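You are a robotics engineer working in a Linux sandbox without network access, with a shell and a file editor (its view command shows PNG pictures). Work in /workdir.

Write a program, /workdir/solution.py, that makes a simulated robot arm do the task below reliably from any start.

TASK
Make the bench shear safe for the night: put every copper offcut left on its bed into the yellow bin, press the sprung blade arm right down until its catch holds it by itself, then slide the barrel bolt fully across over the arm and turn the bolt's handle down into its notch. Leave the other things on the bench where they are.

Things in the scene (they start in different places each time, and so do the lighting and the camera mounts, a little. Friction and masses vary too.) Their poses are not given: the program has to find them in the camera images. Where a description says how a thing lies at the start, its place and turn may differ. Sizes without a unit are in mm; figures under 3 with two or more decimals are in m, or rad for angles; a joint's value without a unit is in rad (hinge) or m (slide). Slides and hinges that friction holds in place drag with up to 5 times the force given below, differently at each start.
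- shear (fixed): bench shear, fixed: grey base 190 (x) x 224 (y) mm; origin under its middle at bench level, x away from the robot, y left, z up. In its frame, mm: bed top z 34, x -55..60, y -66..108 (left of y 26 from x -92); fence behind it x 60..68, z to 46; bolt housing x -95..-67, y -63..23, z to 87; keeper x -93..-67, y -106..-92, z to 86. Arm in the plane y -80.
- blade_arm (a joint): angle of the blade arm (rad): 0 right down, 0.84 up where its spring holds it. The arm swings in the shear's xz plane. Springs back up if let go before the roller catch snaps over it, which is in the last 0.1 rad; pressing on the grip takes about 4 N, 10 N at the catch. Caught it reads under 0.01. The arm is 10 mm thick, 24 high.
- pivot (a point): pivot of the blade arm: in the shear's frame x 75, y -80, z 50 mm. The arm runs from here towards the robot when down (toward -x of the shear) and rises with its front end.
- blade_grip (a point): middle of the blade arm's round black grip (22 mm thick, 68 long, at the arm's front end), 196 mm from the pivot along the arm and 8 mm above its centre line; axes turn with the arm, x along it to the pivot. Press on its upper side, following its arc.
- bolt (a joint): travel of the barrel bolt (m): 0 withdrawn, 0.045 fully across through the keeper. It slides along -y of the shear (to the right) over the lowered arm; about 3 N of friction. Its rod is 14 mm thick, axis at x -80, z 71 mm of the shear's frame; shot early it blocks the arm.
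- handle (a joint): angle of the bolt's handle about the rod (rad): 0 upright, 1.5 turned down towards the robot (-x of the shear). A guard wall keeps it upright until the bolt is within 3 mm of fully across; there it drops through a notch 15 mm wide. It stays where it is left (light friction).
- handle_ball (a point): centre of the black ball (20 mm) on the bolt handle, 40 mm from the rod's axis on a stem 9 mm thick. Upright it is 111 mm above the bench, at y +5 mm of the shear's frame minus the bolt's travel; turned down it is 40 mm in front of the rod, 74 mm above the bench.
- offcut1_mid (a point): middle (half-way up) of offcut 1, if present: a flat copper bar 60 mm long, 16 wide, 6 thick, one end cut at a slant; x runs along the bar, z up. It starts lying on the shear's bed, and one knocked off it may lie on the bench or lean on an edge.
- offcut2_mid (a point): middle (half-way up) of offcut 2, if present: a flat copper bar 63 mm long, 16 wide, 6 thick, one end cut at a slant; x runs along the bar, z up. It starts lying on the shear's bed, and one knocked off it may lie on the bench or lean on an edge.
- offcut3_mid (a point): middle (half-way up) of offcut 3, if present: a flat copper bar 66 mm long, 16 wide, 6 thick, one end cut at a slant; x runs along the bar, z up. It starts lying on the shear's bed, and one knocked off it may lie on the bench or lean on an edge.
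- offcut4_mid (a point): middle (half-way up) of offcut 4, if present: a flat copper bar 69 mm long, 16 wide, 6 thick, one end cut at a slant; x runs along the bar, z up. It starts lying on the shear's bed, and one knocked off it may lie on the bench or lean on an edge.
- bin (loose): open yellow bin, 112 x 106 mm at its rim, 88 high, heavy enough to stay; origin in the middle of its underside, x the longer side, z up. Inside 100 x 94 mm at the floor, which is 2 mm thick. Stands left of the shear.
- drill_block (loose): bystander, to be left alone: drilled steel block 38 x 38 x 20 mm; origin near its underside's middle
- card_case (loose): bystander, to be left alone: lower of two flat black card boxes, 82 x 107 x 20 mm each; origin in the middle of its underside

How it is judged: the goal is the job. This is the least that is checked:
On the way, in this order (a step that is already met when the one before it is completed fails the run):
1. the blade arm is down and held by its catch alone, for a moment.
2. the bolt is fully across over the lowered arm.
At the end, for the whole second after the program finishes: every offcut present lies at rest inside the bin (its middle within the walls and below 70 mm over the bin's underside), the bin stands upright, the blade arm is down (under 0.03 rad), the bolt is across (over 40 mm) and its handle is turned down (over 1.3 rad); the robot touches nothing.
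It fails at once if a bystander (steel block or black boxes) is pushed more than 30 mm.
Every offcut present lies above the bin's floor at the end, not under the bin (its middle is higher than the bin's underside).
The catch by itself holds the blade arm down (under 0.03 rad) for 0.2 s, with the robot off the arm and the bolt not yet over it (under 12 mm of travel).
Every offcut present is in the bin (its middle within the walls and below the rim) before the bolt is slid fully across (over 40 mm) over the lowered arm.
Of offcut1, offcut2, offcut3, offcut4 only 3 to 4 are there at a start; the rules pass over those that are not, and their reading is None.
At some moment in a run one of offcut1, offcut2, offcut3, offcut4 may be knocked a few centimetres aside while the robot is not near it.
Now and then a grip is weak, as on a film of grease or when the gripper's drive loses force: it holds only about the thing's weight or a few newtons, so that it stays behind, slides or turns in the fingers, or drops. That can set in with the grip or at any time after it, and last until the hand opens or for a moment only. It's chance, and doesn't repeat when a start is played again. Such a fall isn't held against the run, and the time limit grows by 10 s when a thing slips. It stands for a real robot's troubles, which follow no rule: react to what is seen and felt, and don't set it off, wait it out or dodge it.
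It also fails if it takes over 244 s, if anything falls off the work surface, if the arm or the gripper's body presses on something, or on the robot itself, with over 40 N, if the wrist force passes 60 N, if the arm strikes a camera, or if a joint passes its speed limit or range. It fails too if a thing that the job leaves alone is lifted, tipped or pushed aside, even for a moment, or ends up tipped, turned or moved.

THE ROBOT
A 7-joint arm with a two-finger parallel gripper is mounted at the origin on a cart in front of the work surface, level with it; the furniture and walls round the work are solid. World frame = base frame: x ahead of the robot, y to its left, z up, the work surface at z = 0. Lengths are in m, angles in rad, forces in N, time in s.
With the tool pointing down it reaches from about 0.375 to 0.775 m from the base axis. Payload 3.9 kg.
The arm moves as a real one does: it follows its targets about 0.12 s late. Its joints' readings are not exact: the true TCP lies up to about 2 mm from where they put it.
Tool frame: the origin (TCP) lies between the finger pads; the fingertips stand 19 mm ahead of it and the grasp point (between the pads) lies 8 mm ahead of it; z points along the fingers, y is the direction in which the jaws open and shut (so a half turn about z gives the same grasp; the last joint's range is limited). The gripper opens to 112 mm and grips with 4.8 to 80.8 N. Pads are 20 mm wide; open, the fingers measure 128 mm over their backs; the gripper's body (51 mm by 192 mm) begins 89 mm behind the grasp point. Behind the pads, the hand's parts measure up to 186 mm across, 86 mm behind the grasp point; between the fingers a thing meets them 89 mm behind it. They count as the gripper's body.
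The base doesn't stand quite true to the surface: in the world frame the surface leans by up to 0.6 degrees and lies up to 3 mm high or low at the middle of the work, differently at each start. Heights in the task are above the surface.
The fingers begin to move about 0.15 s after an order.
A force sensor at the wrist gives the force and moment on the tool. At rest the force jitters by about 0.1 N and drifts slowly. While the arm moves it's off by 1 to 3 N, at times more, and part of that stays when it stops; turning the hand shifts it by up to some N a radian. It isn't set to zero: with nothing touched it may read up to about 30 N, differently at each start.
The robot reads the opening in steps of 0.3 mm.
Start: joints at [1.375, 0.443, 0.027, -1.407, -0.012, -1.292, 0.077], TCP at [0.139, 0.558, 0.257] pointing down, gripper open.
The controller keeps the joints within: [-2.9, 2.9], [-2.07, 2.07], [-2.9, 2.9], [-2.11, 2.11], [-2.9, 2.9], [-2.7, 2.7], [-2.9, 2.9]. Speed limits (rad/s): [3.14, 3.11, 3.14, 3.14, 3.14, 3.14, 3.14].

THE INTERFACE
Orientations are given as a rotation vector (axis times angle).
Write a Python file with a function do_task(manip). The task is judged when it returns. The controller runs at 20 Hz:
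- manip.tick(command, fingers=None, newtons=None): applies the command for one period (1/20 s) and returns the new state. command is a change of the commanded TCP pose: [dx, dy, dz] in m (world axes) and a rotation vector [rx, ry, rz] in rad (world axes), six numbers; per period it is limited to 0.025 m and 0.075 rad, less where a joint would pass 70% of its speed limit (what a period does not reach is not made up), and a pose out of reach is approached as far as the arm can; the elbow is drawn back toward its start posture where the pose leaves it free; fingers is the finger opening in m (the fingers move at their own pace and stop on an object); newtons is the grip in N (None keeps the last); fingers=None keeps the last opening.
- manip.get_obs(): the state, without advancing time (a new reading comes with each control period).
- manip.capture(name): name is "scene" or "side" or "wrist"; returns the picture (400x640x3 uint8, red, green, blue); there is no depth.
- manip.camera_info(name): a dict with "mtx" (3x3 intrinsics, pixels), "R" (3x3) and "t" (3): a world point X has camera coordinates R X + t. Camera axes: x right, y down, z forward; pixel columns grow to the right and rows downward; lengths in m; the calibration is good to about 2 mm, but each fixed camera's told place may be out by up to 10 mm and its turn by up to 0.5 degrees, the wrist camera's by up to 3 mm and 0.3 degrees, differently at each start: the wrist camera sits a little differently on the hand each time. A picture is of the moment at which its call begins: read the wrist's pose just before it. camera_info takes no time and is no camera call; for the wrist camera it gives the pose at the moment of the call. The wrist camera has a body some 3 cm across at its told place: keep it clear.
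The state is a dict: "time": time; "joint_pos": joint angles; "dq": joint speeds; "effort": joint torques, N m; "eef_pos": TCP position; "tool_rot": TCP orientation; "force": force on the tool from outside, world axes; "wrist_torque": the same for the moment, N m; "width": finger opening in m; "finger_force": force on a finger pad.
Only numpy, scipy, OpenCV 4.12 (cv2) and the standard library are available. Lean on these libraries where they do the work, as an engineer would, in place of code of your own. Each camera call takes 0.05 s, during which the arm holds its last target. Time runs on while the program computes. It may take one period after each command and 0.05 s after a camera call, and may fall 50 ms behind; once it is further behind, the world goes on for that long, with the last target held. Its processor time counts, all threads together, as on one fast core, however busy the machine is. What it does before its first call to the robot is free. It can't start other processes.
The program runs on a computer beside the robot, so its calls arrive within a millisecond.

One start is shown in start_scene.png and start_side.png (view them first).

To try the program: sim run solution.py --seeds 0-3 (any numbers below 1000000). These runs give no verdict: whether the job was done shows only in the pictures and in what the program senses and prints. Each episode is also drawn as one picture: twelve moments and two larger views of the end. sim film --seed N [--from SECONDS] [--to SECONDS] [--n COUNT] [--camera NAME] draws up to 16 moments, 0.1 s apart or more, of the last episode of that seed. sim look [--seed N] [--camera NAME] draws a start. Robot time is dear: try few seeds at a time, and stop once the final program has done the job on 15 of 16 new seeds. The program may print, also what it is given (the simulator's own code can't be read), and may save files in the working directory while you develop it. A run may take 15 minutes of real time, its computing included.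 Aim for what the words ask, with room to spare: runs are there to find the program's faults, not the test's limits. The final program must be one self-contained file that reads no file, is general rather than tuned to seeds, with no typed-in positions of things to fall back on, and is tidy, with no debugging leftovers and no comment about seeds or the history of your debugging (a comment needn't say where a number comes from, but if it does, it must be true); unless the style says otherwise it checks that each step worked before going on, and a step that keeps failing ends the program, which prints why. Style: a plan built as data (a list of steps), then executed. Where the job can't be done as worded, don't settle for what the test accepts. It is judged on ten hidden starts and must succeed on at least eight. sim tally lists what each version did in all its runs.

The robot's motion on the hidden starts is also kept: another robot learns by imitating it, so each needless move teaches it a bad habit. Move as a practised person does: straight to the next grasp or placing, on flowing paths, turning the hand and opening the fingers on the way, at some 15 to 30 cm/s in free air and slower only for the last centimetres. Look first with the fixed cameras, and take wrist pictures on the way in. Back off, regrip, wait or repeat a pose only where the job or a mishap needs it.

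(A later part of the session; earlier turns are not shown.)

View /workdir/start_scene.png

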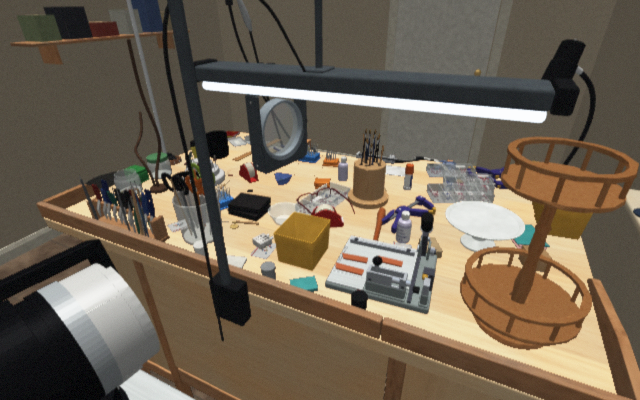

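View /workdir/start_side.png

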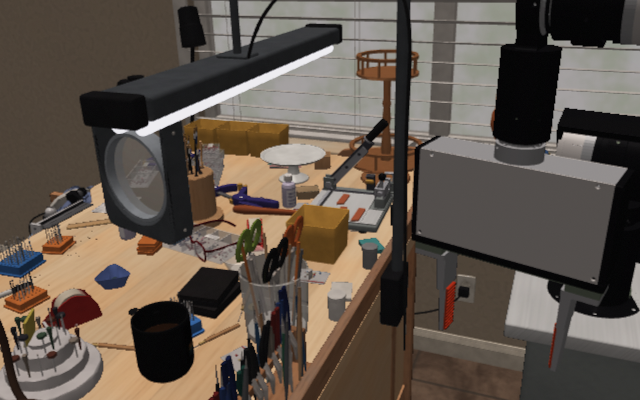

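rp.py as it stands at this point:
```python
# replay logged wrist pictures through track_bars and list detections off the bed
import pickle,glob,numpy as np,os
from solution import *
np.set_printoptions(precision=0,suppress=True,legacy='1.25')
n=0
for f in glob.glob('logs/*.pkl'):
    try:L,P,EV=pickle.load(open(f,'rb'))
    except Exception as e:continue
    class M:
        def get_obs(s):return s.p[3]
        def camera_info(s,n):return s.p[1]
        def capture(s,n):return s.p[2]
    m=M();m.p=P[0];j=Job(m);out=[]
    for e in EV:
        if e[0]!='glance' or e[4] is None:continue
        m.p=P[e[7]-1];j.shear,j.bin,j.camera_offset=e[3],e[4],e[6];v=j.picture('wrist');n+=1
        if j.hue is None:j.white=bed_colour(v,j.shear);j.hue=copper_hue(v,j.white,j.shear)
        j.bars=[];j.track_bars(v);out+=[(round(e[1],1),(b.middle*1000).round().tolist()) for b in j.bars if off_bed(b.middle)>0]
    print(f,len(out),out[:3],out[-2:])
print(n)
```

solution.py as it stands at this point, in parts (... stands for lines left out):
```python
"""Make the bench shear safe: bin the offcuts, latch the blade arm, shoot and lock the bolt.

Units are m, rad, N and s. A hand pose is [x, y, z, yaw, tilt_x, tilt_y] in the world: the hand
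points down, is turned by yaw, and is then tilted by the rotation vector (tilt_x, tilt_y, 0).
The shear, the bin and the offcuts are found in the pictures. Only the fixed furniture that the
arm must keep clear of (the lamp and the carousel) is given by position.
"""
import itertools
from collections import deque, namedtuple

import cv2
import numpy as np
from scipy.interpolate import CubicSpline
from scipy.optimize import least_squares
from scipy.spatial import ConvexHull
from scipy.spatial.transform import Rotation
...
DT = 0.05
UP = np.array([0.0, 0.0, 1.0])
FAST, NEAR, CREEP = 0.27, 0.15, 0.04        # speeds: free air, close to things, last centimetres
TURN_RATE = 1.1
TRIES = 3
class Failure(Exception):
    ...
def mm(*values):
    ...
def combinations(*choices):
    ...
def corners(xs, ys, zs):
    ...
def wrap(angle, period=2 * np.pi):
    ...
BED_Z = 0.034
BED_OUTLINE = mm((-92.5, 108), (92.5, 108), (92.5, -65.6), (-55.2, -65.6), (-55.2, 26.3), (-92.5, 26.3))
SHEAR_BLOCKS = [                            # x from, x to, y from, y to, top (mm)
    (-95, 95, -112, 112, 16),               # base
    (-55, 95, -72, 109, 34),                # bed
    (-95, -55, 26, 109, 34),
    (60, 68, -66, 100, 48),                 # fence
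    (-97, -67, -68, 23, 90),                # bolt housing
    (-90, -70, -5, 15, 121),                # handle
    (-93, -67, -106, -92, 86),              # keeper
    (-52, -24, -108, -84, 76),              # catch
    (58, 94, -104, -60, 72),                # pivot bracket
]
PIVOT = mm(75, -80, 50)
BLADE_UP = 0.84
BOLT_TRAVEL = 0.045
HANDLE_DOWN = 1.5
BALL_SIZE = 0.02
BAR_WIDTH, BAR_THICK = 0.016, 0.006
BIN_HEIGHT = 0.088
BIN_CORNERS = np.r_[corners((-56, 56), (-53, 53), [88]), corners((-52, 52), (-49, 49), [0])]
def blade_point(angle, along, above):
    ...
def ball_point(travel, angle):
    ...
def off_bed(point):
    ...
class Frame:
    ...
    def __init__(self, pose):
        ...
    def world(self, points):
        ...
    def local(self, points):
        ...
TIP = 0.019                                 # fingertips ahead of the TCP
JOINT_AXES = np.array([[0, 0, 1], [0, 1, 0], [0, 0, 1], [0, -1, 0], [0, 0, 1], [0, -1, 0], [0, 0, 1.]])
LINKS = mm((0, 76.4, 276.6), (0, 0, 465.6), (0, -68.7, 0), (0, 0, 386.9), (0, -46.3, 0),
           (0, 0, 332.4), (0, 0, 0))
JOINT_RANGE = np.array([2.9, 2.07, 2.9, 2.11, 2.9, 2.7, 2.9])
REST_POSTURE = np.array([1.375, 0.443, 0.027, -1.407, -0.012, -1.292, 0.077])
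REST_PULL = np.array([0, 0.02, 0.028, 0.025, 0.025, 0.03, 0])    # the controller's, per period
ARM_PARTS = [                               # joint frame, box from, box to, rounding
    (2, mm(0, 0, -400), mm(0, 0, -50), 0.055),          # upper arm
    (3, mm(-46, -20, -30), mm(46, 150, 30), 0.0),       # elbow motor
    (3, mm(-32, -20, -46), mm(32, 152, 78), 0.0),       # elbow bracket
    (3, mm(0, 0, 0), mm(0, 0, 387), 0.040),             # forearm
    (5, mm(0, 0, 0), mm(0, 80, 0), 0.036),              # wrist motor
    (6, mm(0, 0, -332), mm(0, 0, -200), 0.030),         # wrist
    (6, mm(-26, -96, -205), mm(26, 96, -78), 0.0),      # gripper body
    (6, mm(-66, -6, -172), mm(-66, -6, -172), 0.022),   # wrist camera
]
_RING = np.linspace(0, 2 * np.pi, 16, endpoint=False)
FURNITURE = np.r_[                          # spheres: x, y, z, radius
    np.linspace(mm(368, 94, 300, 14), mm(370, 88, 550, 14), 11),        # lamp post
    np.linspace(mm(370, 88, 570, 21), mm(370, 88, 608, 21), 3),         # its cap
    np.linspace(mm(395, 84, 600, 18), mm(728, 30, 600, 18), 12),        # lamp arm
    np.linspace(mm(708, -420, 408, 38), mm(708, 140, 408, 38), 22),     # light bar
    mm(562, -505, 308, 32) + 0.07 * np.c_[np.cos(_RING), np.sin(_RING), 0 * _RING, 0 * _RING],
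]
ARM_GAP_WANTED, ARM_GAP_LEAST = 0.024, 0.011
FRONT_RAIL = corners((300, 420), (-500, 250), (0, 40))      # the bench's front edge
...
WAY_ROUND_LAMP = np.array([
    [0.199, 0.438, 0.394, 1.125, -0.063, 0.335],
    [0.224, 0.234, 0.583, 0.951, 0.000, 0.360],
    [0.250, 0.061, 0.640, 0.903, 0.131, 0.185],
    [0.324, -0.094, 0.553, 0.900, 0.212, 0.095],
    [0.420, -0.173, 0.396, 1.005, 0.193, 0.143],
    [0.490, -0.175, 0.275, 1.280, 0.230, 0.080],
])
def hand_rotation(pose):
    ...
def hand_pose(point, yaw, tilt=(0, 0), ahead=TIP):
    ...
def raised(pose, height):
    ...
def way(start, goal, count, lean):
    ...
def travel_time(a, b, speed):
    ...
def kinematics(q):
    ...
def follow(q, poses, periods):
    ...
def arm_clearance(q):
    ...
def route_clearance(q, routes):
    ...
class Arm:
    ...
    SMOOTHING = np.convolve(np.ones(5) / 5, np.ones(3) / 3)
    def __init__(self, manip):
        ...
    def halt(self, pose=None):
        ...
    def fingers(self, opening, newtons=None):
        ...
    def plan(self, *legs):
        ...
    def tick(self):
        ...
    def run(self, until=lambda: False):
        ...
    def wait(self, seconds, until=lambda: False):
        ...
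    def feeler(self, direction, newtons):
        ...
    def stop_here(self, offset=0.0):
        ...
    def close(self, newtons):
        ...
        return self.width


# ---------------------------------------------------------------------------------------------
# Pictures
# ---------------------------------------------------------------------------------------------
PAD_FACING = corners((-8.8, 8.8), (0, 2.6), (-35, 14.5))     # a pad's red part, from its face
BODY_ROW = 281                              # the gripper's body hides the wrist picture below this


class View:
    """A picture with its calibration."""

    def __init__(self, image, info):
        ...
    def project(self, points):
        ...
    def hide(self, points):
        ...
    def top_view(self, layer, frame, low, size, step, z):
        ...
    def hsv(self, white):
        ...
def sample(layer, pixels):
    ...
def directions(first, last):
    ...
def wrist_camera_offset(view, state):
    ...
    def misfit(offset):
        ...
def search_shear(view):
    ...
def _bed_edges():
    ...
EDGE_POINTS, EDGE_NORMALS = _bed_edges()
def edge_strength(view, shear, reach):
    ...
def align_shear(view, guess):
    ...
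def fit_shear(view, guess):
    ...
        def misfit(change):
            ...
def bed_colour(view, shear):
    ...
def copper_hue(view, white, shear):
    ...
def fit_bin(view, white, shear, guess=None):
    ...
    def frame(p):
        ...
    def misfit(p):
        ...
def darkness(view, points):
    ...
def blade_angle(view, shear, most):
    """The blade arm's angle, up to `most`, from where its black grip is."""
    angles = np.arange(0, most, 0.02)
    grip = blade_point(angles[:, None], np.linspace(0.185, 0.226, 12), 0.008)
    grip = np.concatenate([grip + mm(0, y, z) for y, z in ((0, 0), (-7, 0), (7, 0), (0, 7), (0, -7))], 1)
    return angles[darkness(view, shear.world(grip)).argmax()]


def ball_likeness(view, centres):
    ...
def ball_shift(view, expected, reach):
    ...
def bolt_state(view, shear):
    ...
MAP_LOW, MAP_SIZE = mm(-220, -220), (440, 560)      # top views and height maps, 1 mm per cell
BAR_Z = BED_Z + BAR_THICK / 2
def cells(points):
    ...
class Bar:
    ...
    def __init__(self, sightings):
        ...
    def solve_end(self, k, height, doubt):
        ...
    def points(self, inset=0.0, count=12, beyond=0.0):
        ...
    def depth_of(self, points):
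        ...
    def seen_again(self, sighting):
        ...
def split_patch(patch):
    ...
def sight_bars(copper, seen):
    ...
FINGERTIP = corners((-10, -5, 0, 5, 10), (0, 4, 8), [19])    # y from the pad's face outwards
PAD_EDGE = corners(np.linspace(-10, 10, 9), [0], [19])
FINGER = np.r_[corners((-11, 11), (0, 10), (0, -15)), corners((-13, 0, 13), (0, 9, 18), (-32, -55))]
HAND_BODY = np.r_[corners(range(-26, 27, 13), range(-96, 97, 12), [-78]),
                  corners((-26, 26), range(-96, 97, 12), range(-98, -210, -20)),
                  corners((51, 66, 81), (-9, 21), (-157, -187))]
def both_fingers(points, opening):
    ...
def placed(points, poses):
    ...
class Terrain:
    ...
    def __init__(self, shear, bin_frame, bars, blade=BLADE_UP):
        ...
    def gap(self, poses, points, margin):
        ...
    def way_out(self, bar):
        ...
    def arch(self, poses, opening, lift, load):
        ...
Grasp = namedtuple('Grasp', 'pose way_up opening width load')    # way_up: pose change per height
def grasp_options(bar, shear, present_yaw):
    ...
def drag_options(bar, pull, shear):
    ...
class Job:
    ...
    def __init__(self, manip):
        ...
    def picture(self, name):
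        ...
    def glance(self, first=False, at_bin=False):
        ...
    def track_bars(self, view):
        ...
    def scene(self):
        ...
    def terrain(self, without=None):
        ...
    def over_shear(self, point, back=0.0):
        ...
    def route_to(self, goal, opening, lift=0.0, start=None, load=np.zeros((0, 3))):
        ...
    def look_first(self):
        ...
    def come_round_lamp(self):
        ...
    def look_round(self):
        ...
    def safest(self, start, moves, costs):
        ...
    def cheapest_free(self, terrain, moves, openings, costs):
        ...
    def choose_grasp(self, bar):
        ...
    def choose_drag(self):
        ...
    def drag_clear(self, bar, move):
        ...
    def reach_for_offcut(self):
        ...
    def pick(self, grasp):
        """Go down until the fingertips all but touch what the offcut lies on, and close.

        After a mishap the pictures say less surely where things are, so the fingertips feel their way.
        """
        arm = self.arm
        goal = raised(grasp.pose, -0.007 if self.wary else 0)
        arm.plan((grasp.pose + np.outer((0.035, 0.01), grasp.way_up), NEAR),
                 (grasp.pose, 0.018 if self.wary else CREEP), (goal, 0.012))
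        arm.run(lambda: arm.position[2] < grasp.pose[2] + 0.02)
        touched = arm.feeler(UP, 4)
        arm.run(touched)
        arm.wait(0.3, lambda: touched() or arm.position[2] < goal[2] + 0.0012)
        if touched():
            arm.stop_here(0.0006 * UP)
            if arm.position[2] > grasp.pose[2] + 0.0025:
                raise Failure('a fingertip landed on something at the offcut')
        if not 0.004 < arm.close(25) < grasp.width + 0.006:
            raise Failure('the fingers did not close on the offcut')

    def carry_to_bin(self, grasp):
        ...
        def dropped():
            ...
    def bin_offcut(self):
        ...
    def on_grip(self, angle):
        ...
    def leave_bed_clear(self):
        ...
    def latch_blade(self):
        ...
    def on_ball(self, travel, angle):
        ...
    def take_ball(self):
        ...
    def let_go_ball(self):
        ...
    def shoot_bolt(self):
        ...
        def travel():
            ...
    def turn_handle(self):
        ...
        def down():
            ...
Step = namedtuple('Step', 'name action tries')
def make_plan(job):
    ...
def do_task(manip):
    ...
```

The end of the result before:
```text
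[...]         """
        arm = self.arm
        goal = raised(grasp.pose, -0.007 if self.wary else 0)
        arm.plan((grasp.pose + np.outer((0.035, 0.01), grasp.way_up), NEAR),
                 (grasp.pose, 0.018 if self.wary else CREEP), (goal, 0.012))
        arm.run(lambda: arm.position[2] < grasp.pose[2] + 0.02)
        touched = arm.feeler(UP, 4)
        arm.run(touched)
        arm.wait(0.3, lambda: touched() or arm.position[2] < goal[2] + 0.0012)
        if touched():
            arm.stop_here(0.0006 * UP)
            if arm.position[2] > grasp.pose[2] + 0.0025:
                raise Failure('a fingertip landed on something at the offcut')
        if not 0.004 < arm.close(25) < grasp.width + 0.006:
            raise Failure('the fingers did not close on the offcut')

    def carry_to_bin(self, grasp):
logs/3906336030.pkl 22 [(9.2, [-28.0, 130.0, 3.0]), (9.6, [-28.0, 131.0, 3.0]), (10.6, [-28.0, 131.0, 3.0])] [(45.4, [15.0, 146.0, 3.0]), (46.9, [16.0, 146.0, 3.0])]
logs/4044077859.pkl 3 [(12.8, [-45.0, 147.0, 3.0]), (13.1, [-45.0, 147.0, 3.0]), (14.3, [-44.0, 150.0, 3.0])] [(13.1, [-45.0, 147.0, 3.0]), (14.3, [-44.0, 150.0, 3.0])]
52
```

```bash
cd /workdir && sed -i 's/if arm.position\[2\] > grasp.pose\[2\] + 0.0025:/if arm.position[2] > grasp.pose[2] + 0.0035:/' solution.py && sed -i '1a import solution;solution.Grasp=lambda *a:a' rp.py && python3 - <<'EOF'
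s=open('/workdir/rp.py').read()
s=s.replace("solution.Grasp=lambda *a:a","solution.Grasp=type('G',(tuple,),{'__new__':lambda c,*a:tuple.__new__(c,a)})").replace("except Exception as e:continue","except Exception as e:print(f,e);continue")
open('/workdir/rp.py','w').write(s)
EOF
python3 rp.py
```

```text
logs/3459348712.pkl 0 [] []
logs/178431585.pkl 0 [] []
logs/1779086354.pkl 0 [] []
logs/3906336030.pkl 22 [(9.2, [-28.0, 130.0, 3.0]), (9.6, [-28.0, 131.0, 3.0]), (10.6, [-28.0, 131.0, 3.0])] [(45.4, [15.0, 146.0, 3.0]), (46.9, [16.0, 146.0, 3.0])]
logs/87704176.pkl 0 [] []
logs/2425465130.pkl 0 [] []
logs/1004920889.pkl 0 [] []
logs/2206851795.pkl 0 [] []
logs/4044077859.pkl 3 [(12.8, [-45.0, 147.0, 3.0]), (13.1, [-45.0, 147.0, 3.0]), (14.3, [-44.0, 150.0, 3.0])] [(13.1, [-45.0, 147.0, 3.0]), (14.3, [-44.0, 150.0, 3.0])]
logs/4093299574.pkl 0 [] []
logs/2008932752.pkl 0 [] []
logs/4051495264.pkl 0 [] []
logs/3718512611.pkl 0 [] []
logs/2702859139.pkl 0 [] []
152
```

```bash
cd /workdir && awk 'length>104{print FILENAME": "FNR": "length}' solution.py; python3 -m pyflakes solution.py 2>&1 | head; python3 - <<'EOF'
import re,collections
s=open('/workdir/solution.py').read()
c=collections.Counter(re.findall(r'[A-Za-z_]\w*',s))
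print([n for n in set(re.findall(r'def (\w+)|^([A-Z_]+) =|self\.(\w+)',s,re.M)) if c[''.join(n)]<2])
EOF
sed -n '/^# Keeping the hand clear/,/def on_ball/p' solution.py
```

```text
solution.py: 522: 105
solution.py: 805: 109
solution.py: 846: 106
solution.py: 963: 106
solution.py: 1055: 105
solution.py: 1152: 107
[('do_task', '', '')]
# Keeping the hand clear
# ---------------------------------------------------------------------------------------------
FINGERTIP = corners((-10, -5, 0, 5, 10), (0, 4, 8), [19])    # y from the pad's face outwards
PAD_EDGE = corners(np.linspace(-10, 10, 9), [0], [19])
FINGER = np.r_[corners((-11, 11), (0, 10), (0, -15)), corners((-13, 0, 13), (0, 9, 18), (-32, -55))]
HAND_BODY = np.r_[corners(range(-26, 27, 13), range(-96, 97, 12), [-78]),
                  corners((-26, 26), range(-96, 97, 12), range(-98, -210, -20)),
                  corners((51, 66, 81), (-9, 21), (-157, -187))]


def both_fingers(points, opening):
    """The points of one finger on both fingers; `opening` may hold one value per pose."""
    points = points + np.multiply.outer(np.asarray(opening) / 2, [0, 1, 0])[..., None, :]
    return np.concatenate([points, points * [1, -1, 1]], -2)


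def placed(points, poses):
    """Points of the hand in the world, for each of the poses."""
    return points @ hand_rotation(poses).as_matrix().transpose(0, 2, 1) + poses[:, None, :3]


class Terrain:
    """Heights of all that stands on the bench round the shear."""

    def __init__(self, shear, bin_frame, bars, blade=BLADE_UP):
        self.shear = shear
        self.heights = np.zeros(MAP_SIZE[::-1], np.float32)
        blocks = [(corners(b[:2], b[2:4], [0]), b[4] / 1000) for b in SHEAR_BLOCKS]
        for along in np.arange(0, 0.23, 0.01):
            half = 0.012 if along > 0.14 else 0.007
            piece = blade_point(blade, along + mm(0, 10, 0, 10), mm(-12, -12, 19, 19))
            blocks.append((np.r_[piece + [0, half, 0], piece - [0, half, 0]], piece[:, 2].max()))
        blocks.append((shear.local(bin_frame.world(BIN_CORNERS * 1.04)), BIN_HEIGHT))
        blocks.append((shear.local(FRONT_RAIL), FRONT_RAIL[:, 2].max()))
        for bar in bars:
            grid = bar.points(count=5, beyond=0.005)
            blocks += [(grid[k:k + 2].reshape(-1, 3), grid[k:k + 2, :, 2].max() + BAR_THICK / 2)
                       for k in range(4)]
        for points, top in sorted(blocks, key=lambda block: block[1]):
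            outline = cv2.convexHull(cells(points).round().astype(np.int32))
            cv2.fillConvexPoly(self.heights, outline, float(top))
        self.widened = {}

    def gap(self, poses, points, margin):
        """Per pose, the least height of hand points over the terrain widened by `margin` mm."""
        if margin not in self.widened:
            self.widened[margin] = cv2.dilate(self.heights, np.ones((2 * margin + 1,) * 2, np.uint8))
        spots = self.shear.local(placed(points, poses))
        index = np.clip(cells(spots).round().astype(int), 0, np.array(MAP_SIZE) - 1)
        return (spots[..., 2] - self.widened[margin][index[..., 1], index[..., 0]]).min(1)

    def way_out(self, bar):
        """The merit and vector of the pull that best frees a bar and nears the bed's middle."""
        room = cv2.distanceTransform((self.heights < bar.middle[2]).astype(np.uint8), cv2.DIST_L2, 3)
        pulls = 0.025 * np.pad(directions(0, 350).T, ((0, 0), (0, 1)))
        swept = np.concatenate([bar.points(inset=0.003).reshape(-1, 3) + share * pulls[:, None]
                                for share in (0.3, 0.6, 1)], 1)
        beside = sample(room, cells(bar.points()[:, 1] + pulls[:, None])).clip(0, 24).mean(1)
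        merits = beside - 150 * np.linalg.norm(bar.middle + pulls - mm(0, 45, 37), axis=1)
        merits -= 30 * (sample(room, cells(swept)).min(1) == 0)
        return merits.max(), pulls[merits.argmax()]

    def arch(self, poses, opening, lift, load):
        """The poses of a route, raised to an arch that clears the terrain and ends `lift` higher."""
        hand = np.r_[both_fingers(np.r_[FINGERTIP, FINGER], opening), HAND_BODY]
        gaps = np.r_[self.gap(poses[:1], hand, 7),          # it moves straight up or down at the ends
                     self.gap(poses[1:-1], np.r_[hand, load], 10),
                     self.gap(poses[-1:], np.r_[hand, load], 7).clip(max=0.02 - lift)]
        need = poses[:, 2] + np.maximum(0.02 - gaps, 0)
        hull = ConvexHull(np.r_[np.c_[np.arange(len(need)), need], [[0, -1], [len(need) - 1, -1]]])
        tops = np.sort(hull.vertices[hull.vertices < len(need)])
        return np.c_[poses[:, :2], np.interp(np.arange(len(need)), tops, need[tops]), poses[:, 3:]]


Grasp = namedtuple('Grasp', 'pose way_up opening width load')    # way_up: pose change per height


def grasp_options(bar, shear, present_yaw):
    """Ways to take a bar: hand poses, openings, widths held and costs.

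    The jaws close across the bar (turning it, if they come askew) or else on its ends. The hand
    may pitch about the jaws' axis and roll a trifle, to keep clear of the lamp and the blade arm.
    """
    holds = []                              # point, heading, width to pass, width held, cost
    for shift, skew in [*itertools.product(mm(0, -9, 9, -18, 18, -25, 25), (0, -0.18)),
                        *itertools.product(mm(0, -12, 12), (-0.7, -0.4, 0.4, 0.7))]:
        span = BAR_WIDTH + (abs(skew) > 0.2) * 0.028 * abs(skew)
        holds.append([*(bar.middle + shift * bar.along), bar.yaw + skew, span, BAR_WIDTH,
                      40 * abs(shift) + (abs(shift) > 0.02) + 4 * abs(skew) + 2 * (abs(skew) > 0.2)])
    for shift in mm(0, -5, 5, -10, 10):
        holds.append([*(bar.middle + shift * bar.across), bar.yaw + np.pi / 2, bar.length + 0.002,
                      bar.length, 3 + 40 * abs(shift)])
    hold, slack, pitch, roll = combinations(range(len(holds)), mm(14, 7), np.arange(-12, 13) * 0.05,
                                            (0, -0.04))
    holds = np.array(holds)[hold]
    yaw = wrap(holds[:, 3] + shear.yaw - 1.3, np.pi) + 1.3
    tilts = np.c_[pitch * np.sin(yaw) + roll * np.cos(yaw), roll * np.sin(yaw) - pitch * np.cos(yaw)]
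    towards_lamp = tilts[:, 1] - tilts[:, 0]
    costs = (holds[:, 6] + 0.6 * (slack < 0.01) + 2 * np.abs(pitch) + 40 * np.abs(roll)
             + 0.8 * np.abs(yaw - present_yaw) + 30 * np.maximum(towards_lamp, 0))
    keep = towards_lamp < 0.11
    poses = hand_pose(shear.world(holds[keep, :3]), yaw[keep], tilts[keep])
    return poses, (holds[:, 4] + slack)[keep], holds[keep, 5], costs[keep]


def drag_options(bar, pull, shear):
    """Ways to drag a bar by the vector `pull`: moves (N, 3 poses, 6) and costs.

    The closed fingertips ride on top of the bar; the hand leans further as it nears the lamp.
    """
    along, across, turn, *tilt = combinations(mm(0, -12, 12, -24, 24), mm(0, -6, 6), (0, 0.8, 1.4, 1.7),
                                              np.arange(-1, 8) * 0.06, np.arange(-2, 2) * 0.12)
    spots = bar.middle + np.outer(along, bar.along) + np.outer(across, bar.across)
    moves = []
    for share in (0, 0.5, 1):
        tilts = np.transpose(tilt) + [2.5 * share * pull[1], 0]
        over = BAR_THICK / 2 + 0.008 * np.linalg.norm(tilts, axis=1)    # an edge touches first
        moves.append(hand_pose(shear.world(spots + share * pull + np.outer(over, UP)),
                               shear.yaw + turn, tilts))
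    return np.stack(moves, 1), 40 * np.abs(along) + 150 * np.abs(across) + 3 * np.hypot(*tilt) - turn


# ---------------------------------------------------------------------------------------------
# The job
# ---------------------------------------------------------------------------------------------
class Job:
    """What is known of the scene, and the steps that act on it."""

    def __init__(self, manip):
        self.manip, self.arm = manip, Arm(manip)
        self.camera_offset = np.zeros(3)
        self.shear = self.bin = self.white = self.hue = None
        self.first_view = self.first_ball = None
        self.bars = []                      # offcuts known to lie outside the bin
        self.unplaced = 0                   # offcuts that were lost from sight
        self.wary = False                   # there has been a mishap since the last offcut went in
        self.drags = 0
        self.blade = BLADE_UP
        self.ball = np.zeros(2)             # bolt travel, handle angle
        self.has_ball = False
        self.unloaded = None                # the force reading just before the ball was gripped

    # ----- seeing

    def picture(self, name):
        state, info = self.manip.get_obs(), self.manip.camera_info(name)
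        view = View(self.manip.capture(name), info)
        if name == 'wrist':
            rot = Rotation.from_rotvec(state['tool_rot']).as_matrix()
            view.eye = view.eye + rot @ self.camera_offset
            view.seen[BODY_ROW:] = 0
            for part in (corners((-12, 12), (-1.5, 11), (21, -36)), corners((-14, 14), (0, 22), (-28, -80))):
                for finger in np.split(both_fingers(part, state['width']), 2):
                    view.hide(finger @ rot.T + state['eef_pos'])
        return view

    def glance(self, first=False, at_bin=False):
        """Take a wrist picture without stopping, and bring shear, bin and offcuts up to date."""
        view = self.picture('wrist')
        shear = fit_shear(view, align_shear(view, self.shear) if first else self.shear)
        self.shear = shear or self.shear
        self.arm.tick()
        if at_bin:
            if shear is None:
                raise Failure('the wrist camera does not show the shear')
            self.white = bed_colour(view, shear)
            self.hue = copper_hue(view, self.white, shear)
            self.bin = fit_bin(view, self.white, shear, self.bin) or self.bin
        self.track_bars(view)
        self.arm.tick()
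        return view

    def track_bars(self, view):
        hue, saturation, value = cv2.split(view.hsv(self.white))
        copper = (np.abs(hue - self.hue) < 5.5) & (saturation > 0.3) & (value > 0.1)
        view.hide(FRONT_RAIL)
        in_view = view.seen.copy()          # an offcut that reaches behind the bin still counts
        view.hide(self.bin.world(BIN_CORNERS * 1.03))
        copper, in_view, seen = [
            (view.top_view(layer.astype(np.float32), self.shear, MAP_LOW, MAP_SIZE, 0.001, BAR_Z) > 0.5)
            .astype(np.uint8) for layer in (copper, in_view, view.seen)]
        copper = cv2.morphologyEx(copper * seen, cv2.MORPH_OPEN, np.ones((3, 3), np.uint8))
        eye, old, bars = self.shear.local(view.eye), list(self.bars), []
        for ends in sight_bars(copper, in_view):
            known = next((bar for bar in old if bar.seen_again((eye, ends))), None)
            bars.append(known.seen_again((eye, ends)) if known else Bar([(eye, ends)]))
            old = [bar for bar in old if bar is not known]
        for bar in old:                     # keep those that this picture does not speak against
            points = bar.points(inset=0.004)[1:-1]
            points = eye + (points - eye) * (BAR_Z - eye[2]) / (points[..., 2:] - eye[2])
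            visible = sample(seen, cells(points)) > 0
            doubled = any(np.linalg.norm(bar.middle[:2] - new.middle[:2]) < 0.012 for new in bars)
            if not doubled and (visible.sum() < 6 or sample(copper, cells(points))[visible].mean() > 0.7):
                bars.append(bar)
        self.unplaced = max(0, self.unplaced + len(self.bars) - len(bars))
        self.bars = bars

    def scene(self):
        """A scene picture and the shear's pose in it, corrected for that camera's error."""
        shift = ball_shift(self.first_view, self.shear.world(self.first_ball), 0.024)
        return self.picture('scene'), Frame(self.shear.pose + np.r_[shift, 0, 0, 0])

    def terrain(self, without=None):
        return Terrain(self.shear, self.bin, [b for b in self.bars if b is not without], self.blade)

    def over_shear(self, point, back=0.0):
        """The hand, its tips at a point of the shear's frame and its camera on the left."""
        return hand_pose(self.shear.world(point), self.shear.yaw + np.pi / 2,
                         -back * self.shear.rot[:2, 1])

    def route_to(self, goal, opening, lift=0.0, start=None, load=np.zeros((0, 3))):
        """Poses from above `start` (or the set point) to `lift` or more above `goal`, clear of all.

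        Where the elbow would brush the lamp post, the wrist leans away from it on the way.
        """
        start, terrain = self.arm.setpoint if start is None else start, self.terrain()
        routes = np.array([terrain.arch(way(start, goal, 13, lean), opening, lift, load)
                           for lean in (0, 0.04, 0.08, 0.13, 0.2)])
        gaps = route_clearance(self.arm.posture, np.insert(routes, 0, start, axis=1))[:, :-1]
        shortfall = np.linalg.norm(np.maximum(ARM_GAP_WANTED - gaps, 0), axis=1)
        best = np.argmax(shortfall < shortfall.min() + 0.002)
        if gaps[best].min() < 0.003:
            raise Failure('there is no way past the lamp')
        return routes[best]

    def look_first(self):
        """Find shear and bin with the scene camera, and calibrate the wrist camera."""
        self.camera_offset = np.zeros(3)
        self.camera_offset = wrist_camera_offset(self.picture('wrist'), self.manip.get_obs())
        view = self.first_view = self.picture('scene')
        self.shear = search_shear(view)
        self.white = bed_colour(view, self.shear)
        self.bin = fit_bin(view, self.white, self.shear)
        if self.bin is None:
            raise Failure('the scene camera does not show the bin')

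    def come_round_lamp(self):
        """Swing over to the work, taking wrist pictures on the way down."""
        arm = self.arm
        knots = np.r_[[arm.setpoint], WAY_ROUND_LAMP]
        gone = np.r_[0, np.cumsum(np.linalg.norm(np.diff(knots[:, :3], axis=0), axis=1))]
        arm.plan((CubicSpline(gone, knots, bc_type='natural')(np.linspace(0, gone[-1], 60)), FAST))
        for height, first in ((0.55, True), (0.46, False)):
            arm.run(lambda: arm.position[1] < 0 and arm.position[2] < height)
            view = self.glance(first, at_bin=True)
        self.ball = bolt_state(view, self.shear)
        self.first_ball = ball_point(*self.ball)
        self.unplaced = max(self.unplaced, 3 - len(self.bars))
        arm.fingers(0.03)
        arm.run(lambda: len(arm.queue) < 3)

    def look_round(self):
        """Rise over the shear to find offcuts that are not where they were."""
        arm = self.arm
        for spot in (mm(-40, -10, 235), mm(-40, 70, 215)):
            goal = self.over_shear(spot)
            arm.plan((self.route_to(goal, arm.width), FAST))
            arm.run(lambda: np.linalg.norm(arm.position - goal[:3]) < 0.08)
            self.glance()
            arm.run()
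            self.glance()
            if not self.unplaced:
                return
        print('An offcut that was lost from sight shows nowhere outside the bin.')
        self.unplaced = 0

    # ----- offcuts

    def safest(self, start, moves, costs):
        """Index and cost of the cheapest move (N, poses, 6) that keeps the arm from the furniture."""
        routes = way(raised(start, 0.04), raised(moves[:, 0], 0.06), 6, lean=0.1)
        gaps = route_clearance(self.arm.posture, np.concatenate([routes, moves], 1))
        on_the_way, there = gaps[:, :4].min(1), gaps[:, 4:].min(1)
        costs = costs + 300 * np.maximum(ARM_GAP_WANTED - there, 0)
        costs[(there < ARM_GAP_LEAST) | (on_the_way < ARM_GAP_LEAST / 2)] = np.inf
        return costs.argmin(), costs.min()

    def cheapest_free(self, terrain, moves, openings, costs):
        """Index of the cheapest move that has room for fingers, hand and arm; None if none has."""
        order = np.argsort(costs)[:np.isfinite(costs).sum()]
        best, lowest = None, np.inf
        for batch in np.split(order, range(50, len(order), 50)):
            if not len(batch) or costs[batch[0]] > lowest:
                break
            self.arm.tick()
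            for poses in moves.swapaxes(0, 1):
                fingers = terrain.gap(poses[batch], both_fingers(FINGER, openings[batch]), 2)
                batch = batch[(fingers > 0.002) & (terrain.gap(poses[batch], HAND_BODY, 7) > 0.005)]
                if not len(batch):
                    break
            else:
                index, cost = self.safest(self.arm.command, moves[batch], costs[batch])
                if cost < lowest:
                    best, lowest = batch[index], cost
        return best

    def choose_grasp(self, bar):
        terrain = self.terrain(without=bar)
        poses, openings, widths, costs = grasp_options(bar, self.shear, self.arm.setpoint[3])
        tips = both_fingers(FINGERTIP, openings)
        poses[:, 2] += np.maximum(0.0007 - terrain.gap(poses, tips, 1), -0.006)
        edges = self.shear.local(placed(both_fingers(PAD_EDGE, widths - BAR_WIDTH), poses))
        bite = bar.depth_of(edges).reshape(len(poses), 2, -1).max(2).min(1)
        costs += 1.0 * (terrain.gap(poses, tips, 3) < 0) + 300 * np.maximum(0.0045 - bite, 0)
        costs[bite < 0.002] = np.inf
        best = self.cheapest_free(terrain, poses[:, None], openings, costs)
        if best is None:
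            return None
        pose, rotation = poses[best], hand_rotation(poses[best])
        way_up = rotation.apply(UP) if off_bed(bar.middle) > 0 else UP      # slant in under the bin's rim
        load = rotation.inv().apply(self.shear.world(bar.ends) - pose[:3])
        return Grasp(pose, np.r_[way_up / way_up[2], 0, 0, 0], openings[best], widths[best], load)

    def choose_drag(self):
        """An offcut and the move that drags it to where it can be grasped."""
        self.drags += 1
        if self.drags > 2 * TRIES:
            raise Failure('dragging does not bring an offcut within reach')
        ways = [(*self.terrain(without=bar).way_out(bar), bar) for bar in self.bars]
        for _, pull, bar in sorted(ways, key=lambda way_out: -way_out[0]):
            terrain = self.terrain(without=bar)
            moves, costs = drag_options(bar, pull, self.shear)
            for margin, least in ((2, 0.002), (6, -0.035)):     # more room beside high walls
                costs[terrain.gap(moves[:, 0], both_fingers(FINGERTIP, 0.0), margin) < least] = np.inf
            best = self.cheapest_free(terrain, moves, np.zeros(len(moves)), costs)
            if best is not None:
                return bar, moves[best]
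        raise Failure('there is no room for the hand at an offcut')

    def drag_clear(self, bar, move):
        """Press the closed fingertips on an offcut that is too hemmed in to grasp, and pull it out."""
        arm, goal = self.arm, move[0]
        arm.fingers(0.0, 30)
        arm.plan((self.route_to(goal, 0.03, lift=0.05), FAST), (raised(goal, 0.006), NEAR),
                 (raised(goal, -0.008), 0.01))
        arm.run(lambda: arm.position[2] < goal[2] + 0.012)
        unloaded = arm.force.copy()
        arm.run(arm.feeler(UP, 3))
        arm.stop_here(-0.0004 * UP)
        arm.plan((arm.setpoint + move - goal, CREEP))
        arm.run(lambda: np.linalg.norm((arm.force - unloaded) / [15, 15, 40]) > 1)
        arm.stop_here()
        arm.plan((raised(arm.setpoint, 0.04), NEAR))
        arm.run(lambda: not arm.queue)
        self.bars.remove(bar)
        self.unplaced += 1

    def reach_for_offcut(self):
        """Come down over the next offcut, checking on the way that it still lies there."""
        arm, planned_on = self.arm, self.shear
        for bar in sorted(self.bars, key=lambda bar: 0.2 * bar.middle[0] - bar.middle[1]):
            grasp = self.choose_grasp(bar)
            if grasp:
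                break
        else:
            self.drag_clear(*self.choose_drag())
            return None, None
        over = grasp.pose + 0.035 * grasp.way_up
        route = self.route_to(over, grasp.opening, lift=0.025)
        arm.plan((route, FAST), (over, NEAR))
        arm.wait(0.3)                       # leave the bin before the fingers spread
        arm.fingers(grasp.opening)
        arm.run(lambda: np.linalg.norm(arm.position - route[-1, :3]) < 0.03 or not arm.queue)
        self.glance()
        now = min(self.bars, key=lambda b: np.linalg.norm(b.middle - bar.middle), default=None)
        if now is None or np.linalg.norm(now.middle - bar.middle) > 0.004 \
                or abs(wrap(now.yaw - bar.yaw, np.pi)) > 0.08:
            arm.queue.clear()
            return None, None
        shift = self.shear.world(now.middle) - planned_on.world(bar.middle)
        return now, grasp._replace(pose=grasp.pose + np.r_[shift, 0, 0, 0])

    def pick(self, grasp):
        """Go down until the fingertips all but touch what the offcut lies on, and close.

        After a mishap the pictures say less surely where things are, so the fingertips feel their way.
        """
        arm = self.arm
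        goal = raised(grasp.pose, -0.007 if self.wary else 0)
        arm.plan((grasp.pose + np.outer((0.035, 0.01), grasp.way_up), NEAR),
                 (grasp.pose, 0.018 if self.wary else CREEP), (goal, 0.012))
        arm.run(lambda: arm.position[2] < grasp.pose[2] + 0.02)
        touched = arm.feeler(UP, 4)
        arm.run(touched)
        arm.wait(0.3, lambda: touched() or arm.position[2] < goal[2] + 0.0012)
        if touched():
            arm.stop_here(0.0006 * UP)
            if arm.position[2] > grasp.pose[2] + 0.0035:
                raise Failure('a fingertip landed on something at the offcut')
        if not 0.004 < arm.close(25) < grasp.width + 0.006:
            raise Failure('the fingers did not close on the offcut')

    def carry_to_bin(self, grasp):
        """Carry the offcut into the bin's mouth, the wrist leaning away from the lamp."""
        arm = self.arm
        held, start = arm.width, raised(arm.setpoint, 0.04)
        turns = np.transpose(combinations(np.linspace(start[3], 1.4, 3), (0.1, 0.2, 0.3, 0.4, 0.5),
                                          (-0.1, -0.2, -0.3, -0.4)))
        goals = np.c_[np.zeros((len(turns), 3)), turns]
        height = 0.072 if held < 0.03 else 0.092                # wide fingers stay over the rim
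        goals[:, :3] = self.bin.world(height * UP) - hand_rotation(goals).apply(grasp.load.mean(0))
        best, cost = self.safest(arm.setpoint, goals[:, None], np.linalg.norm(turns - start[3:], axis=1))
        if np.isinf(cost):
            raise Failure('the arm cannot reach the bin past the lamp')
        goal = goals[best]
        load = np.r_[grasp.load, [[0, 0, TIP + 0.025]]]         # it may swing down in the fingers
        route = self.route_to(goal, held, start=start, load=load)
        arm.plan(([start, route[0]], NEAR), (route, FAST), (goal, NEAR))

        def dropped():
            return arm.width < 0.004
        arm.run(lambda: dropped() or np.linalg.norm(arm.position[:2] - goal[:2]) < 0.015)
        if dropped():
            arm.halt()
            raise Failure('the offcut slipped out of the fingers')
        bumped = arm.feeler(UP, 7)
        arm.run(lambda: bumped() or np.linalg.norm(arm.command - goal) < 0.01)
        if bumped():
            arm.stop_here(0.003 * UP)
            self.unplaced += 1              # it may have met the rim: look for it afterwards
        arm.fingers(max(held + 0.012, 0.03))
        arm.wait(0.5, lambda: arm.width > held + 0.001)

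    def bin_offcut(self):
        """Put the next offcut in the bin, if one is left."""
        arm = self.arm
        for _ in range(TRIES + 1):
            if self.unplaced:
                self.look_round()
            if not self.bars:
                return
            bar, grasp = self.reach_for_offcut()
            if bar is not None:
                break
            self.wary = True
        else:
            raise Failure('an offcut does not come to lie where the hand can take it')
        self.bars.remove(bar)
        on_bed = off_bed(bar.middle) < 0
        self.wary |= not on_bed
        try:
            self.pick(grasp)
            self.carry_to_bin(grasp)
            self.wary = False
        except Failure:
            self.wary = True
            if on_bed and arm.width < 0.004 and np.linalg.norm(arm.position - grasp.pose[:3]) < 0.04:
                self.bars.append(bar)       # it stayed behind
            else:
                self.unplaced += 1
            arm.fingers(grasp.opening)
            arm.wait(0.3, lambda: arm.width < 0.004 or arm.width > grasp.width + 0.002)
            arm.plan((arm.command + 0.04 * grasp.way_up, NEAR))
            arm.run(lambda: not arm.queue)
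            raise

    # ----- blade arm and bolt

    def on_grip(self, angle):
        """The closed fingers with their near edge on top of the blade arm's grip.

        While the arm is up the hand leans back a little, which keeps its body from the light bar.
        """
        return self.over_shear(blade_point(angle, 0.2, 0.019) + mm(8, 0, 0), back=0.1 * angle)

    def leave_bed_clear(self):
        """Head for the blade arm's grip, making sure on the way that no offcut is left."""
        arm = self.arm
        for _ in range(5):
            goal = raised(self.on_grip(self.blade), 0.025)
            arm.plan((self.route_to(goal, 0.03), FAST))
            for distance in (0.16, 0.07):
                arm.run(lambda: np.linalg.norm(arm.position - goal[:3]) < distance)
                arm.fingers(0.0, 30)
                self.glance()
            if not self.bars:
                return
            self.bin_offcut()
        raise Failure('offcuts are still lying outside the bin')

    def latch_blade(self):
        """Press the grip down along its arc until the stop is felt, let go, and look."""
        arm = self.arm
        arm.fingers(0.0, 30)
        if arm.setpoint[2] < self.on_grip(self.blade)[2]:
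            goal = self.on_grip(self.blade)
            arm.plan((self.route_to(goal, 0.0), FAST))
        arm.run(lambda: not arm.queue)
        arc = np.array([self.on_grip(a) for a in np.linspace(self.blade, 0.06, 16)])
        stopped = arm.feeler(UP, 18)
        arm.plan((arc[0], 0.1), (arc, NEAR), (self.on_grip(-0.03), CREEP))
        arm.run(lambda: stopped() or arm.position[2] < self.on_grip(0.012)[2])
        arm.halt()
        arm.plan((np.array([self.on_grip(a) for a in (0.1, 0.2, 0.3, 0.35)]), NEAR))
        arm.run(lambda: arm.position[2] > self.on_grip(0.17)[2])
        self.blade = blade_angle(*self.scene(), most=0.25)
        if self.blade > 0.09:
            self.blade = BLADE_UP
            arm.plan((np.array([raised(self.on_grip(a), 0.004) for a in np.linspace(0.4, 0.95, 8)]), NEAR))
            arm.run()
            raise Failure('the catch does not hold the blade arm')

    def on_ball(self, travel, angle):
```

```bash
cd /workdir && cat > e19.py <<'EOF'
exec(open('ed.py').read())
rep('''The shear, the bin and the offcuts are found in the pictures. Only the fixed furniture that the
arm must keep clear of (the lamp and the carousel) is given by position.''','''The shear, the bin and the offcuts are found in the pictures. Only the fixed furniture that the
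arm must keep clear of (lamp, carousel, the bench's front rail) and the way past it are given by
position.''')
rep('''    grip = np.concatenate([grip + mm(0, y, z) for y, z in ((0, 0), (-7, 0), (7, 0), (0, 7), (0, -7))], 1)
''','''    sides = mm((0, 0, 0), (0, -7, 0), (0, 7, 0), (0, 0, 7), (0, 0, -7))
    grip = np.concatenate([grip + side for side in sides], 1)
''')
rep('''            for part in (corners((-12, 12), (-1.5, 11), (21, -36)), corners((-14, 14), (0, 22), (-28, -80))):
''','''            for part in FINGER_OUTLINES:
''')
rep('''BODY_ROW = 281''','''FINGER_OUTLINES = (corners((-12, 12), (-1.5, 11), (21, -36)), corners((-14, 14), (0, 22), (-28, -80)))
BODY_ROW = 281''')
rep('''            if not doubled and (visible.sum() < 6 or sample(copper, cells(points))[visible].mean() > 0.7):
''','''            still_there = visible.sum() < 6 or sample(copper, cells(points))[visible].mean() > 0.7
            if still_there and not doubled:
''')
rep('''        way_up = rotation.apply(UP) if off_bed(bar.middle) > 0 else UP      # slant in under the bin's rim
''','''        way_up = UP if off_bed(bar.middle) < 0 else rotation.apply(UP)      # slant past the bin's rim
''')
rep('''        best, cost = self.safest(arm.setpoint, goals[:, None], np.linalg.norm(turns - start[3:], axis=1))
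''','''        costs = np.linalg.norm(turns - start[3:], axis=1)
        best, cost = self.safest(arm.setpoint, goals[:, None], costs)
''')
rep('''            arm.plan((np.array([raised(self.on_grip(a), 0.004) for a in np.linspace(0.4, 0.95, 8)]), NEAR))
''','''            arm.plan(([raised(self.on_grip(a), 0.004) for a in np.linspace(0.4, 0.95, 8)], NEAR))
''')
rep('''        """Poses from above `start` (or the set point) to `lift` or more above `goal`, clear of all.
''','''        """A free route from over `start` (or the set point) to `lift` or more over `goal`.
''')
rep('''    def choose_grasp(self, bar):
''','''    def choose_grasp(self, bar):
        """The best grasp of an offcut, fingertips just over what it lies on; None if there is none."""
''')
rep('''    def track_bars(self, view):
''','''    def track_bars(self, view):
        """Match the copper bars in a wrist picture with those already known."""
''')
rep('''        """Come down over the next offcut, checking on the way that it still lies there."""
''','''        """Come down over the next offcut, checking on the way that it still lies there.

        Returns the offcut and its grasp, or None twice if it has moved or had to be dragged.
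        """
''')
rep("def glance(self, first=False, at_bin=False):","def glance(self, first=False, survey=False):")
rep("if at_bin:","if survey:                          # the whole bed and the bin are in view")
rep("at_bin=True","survey=True")
save()
EOF
python3 e19.py; sim run solution.py --seeds 100-103
```

```text
seed 100: ran (38.55 s)
  peaks (forces smoothed over 0.04 s; joint_speed as a share of its limit): {'wrist_N': 38.88, 'joint_speed': 0.34}
  printed:
    bin offcut 2 (if there is one): the fingers did not close on the offcut
    shoot the bolt: the bolt does not slide fully across
    shoot the bolt: the bolt does not slide fully across
    shoot the bolt: the bolt does not slide fully across
    Stopped: could not shoot the bolt.
seed 101: ran (32.2 s)
  peaks (forces smoothed over 0.04 s; joint_speed as a share of its limit): {'wrist_N': 10.99, 'joint_speed': 0.32}
  printed:
    latch the blade arm: the catch does not hold the blade arm
    latch the blade arm: the catch does not hold the blade arm
    latch the blade arm: the catch does not hold the blade arm
    Stopped: could not latch the blade arm.
seed 102: ran (36.1 s)
  peaks (forces smoothed over 0.04 s; joint_speed as a share of its limit): {'wrist_N': 18.95, 'joint_speed': 0.34}
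  printed:
    Done: offcuts binned, blade arm latched, bolt across, handle down.
seed 103: ran (28.45 s)
  peaks (forces smoothed over 0.04 s; joint_speed as a share of its limit): {'wrist_N': 17.89, 'joint_speed': 0.32}
  printed:
    Done: offcuts binned, blade arm latched, bolt across, handle down.
seed 100 drawn, picture: /workdir/pics/film_70_100.png
seed 101 drawn, picture: /workdir/pics/film_70_101.png
seed 102 drawn, picture: /workdir/pics/film_70_102.png
seed 103 drawn, picture: /workdir/pics/film_70_103.png
4 run
```

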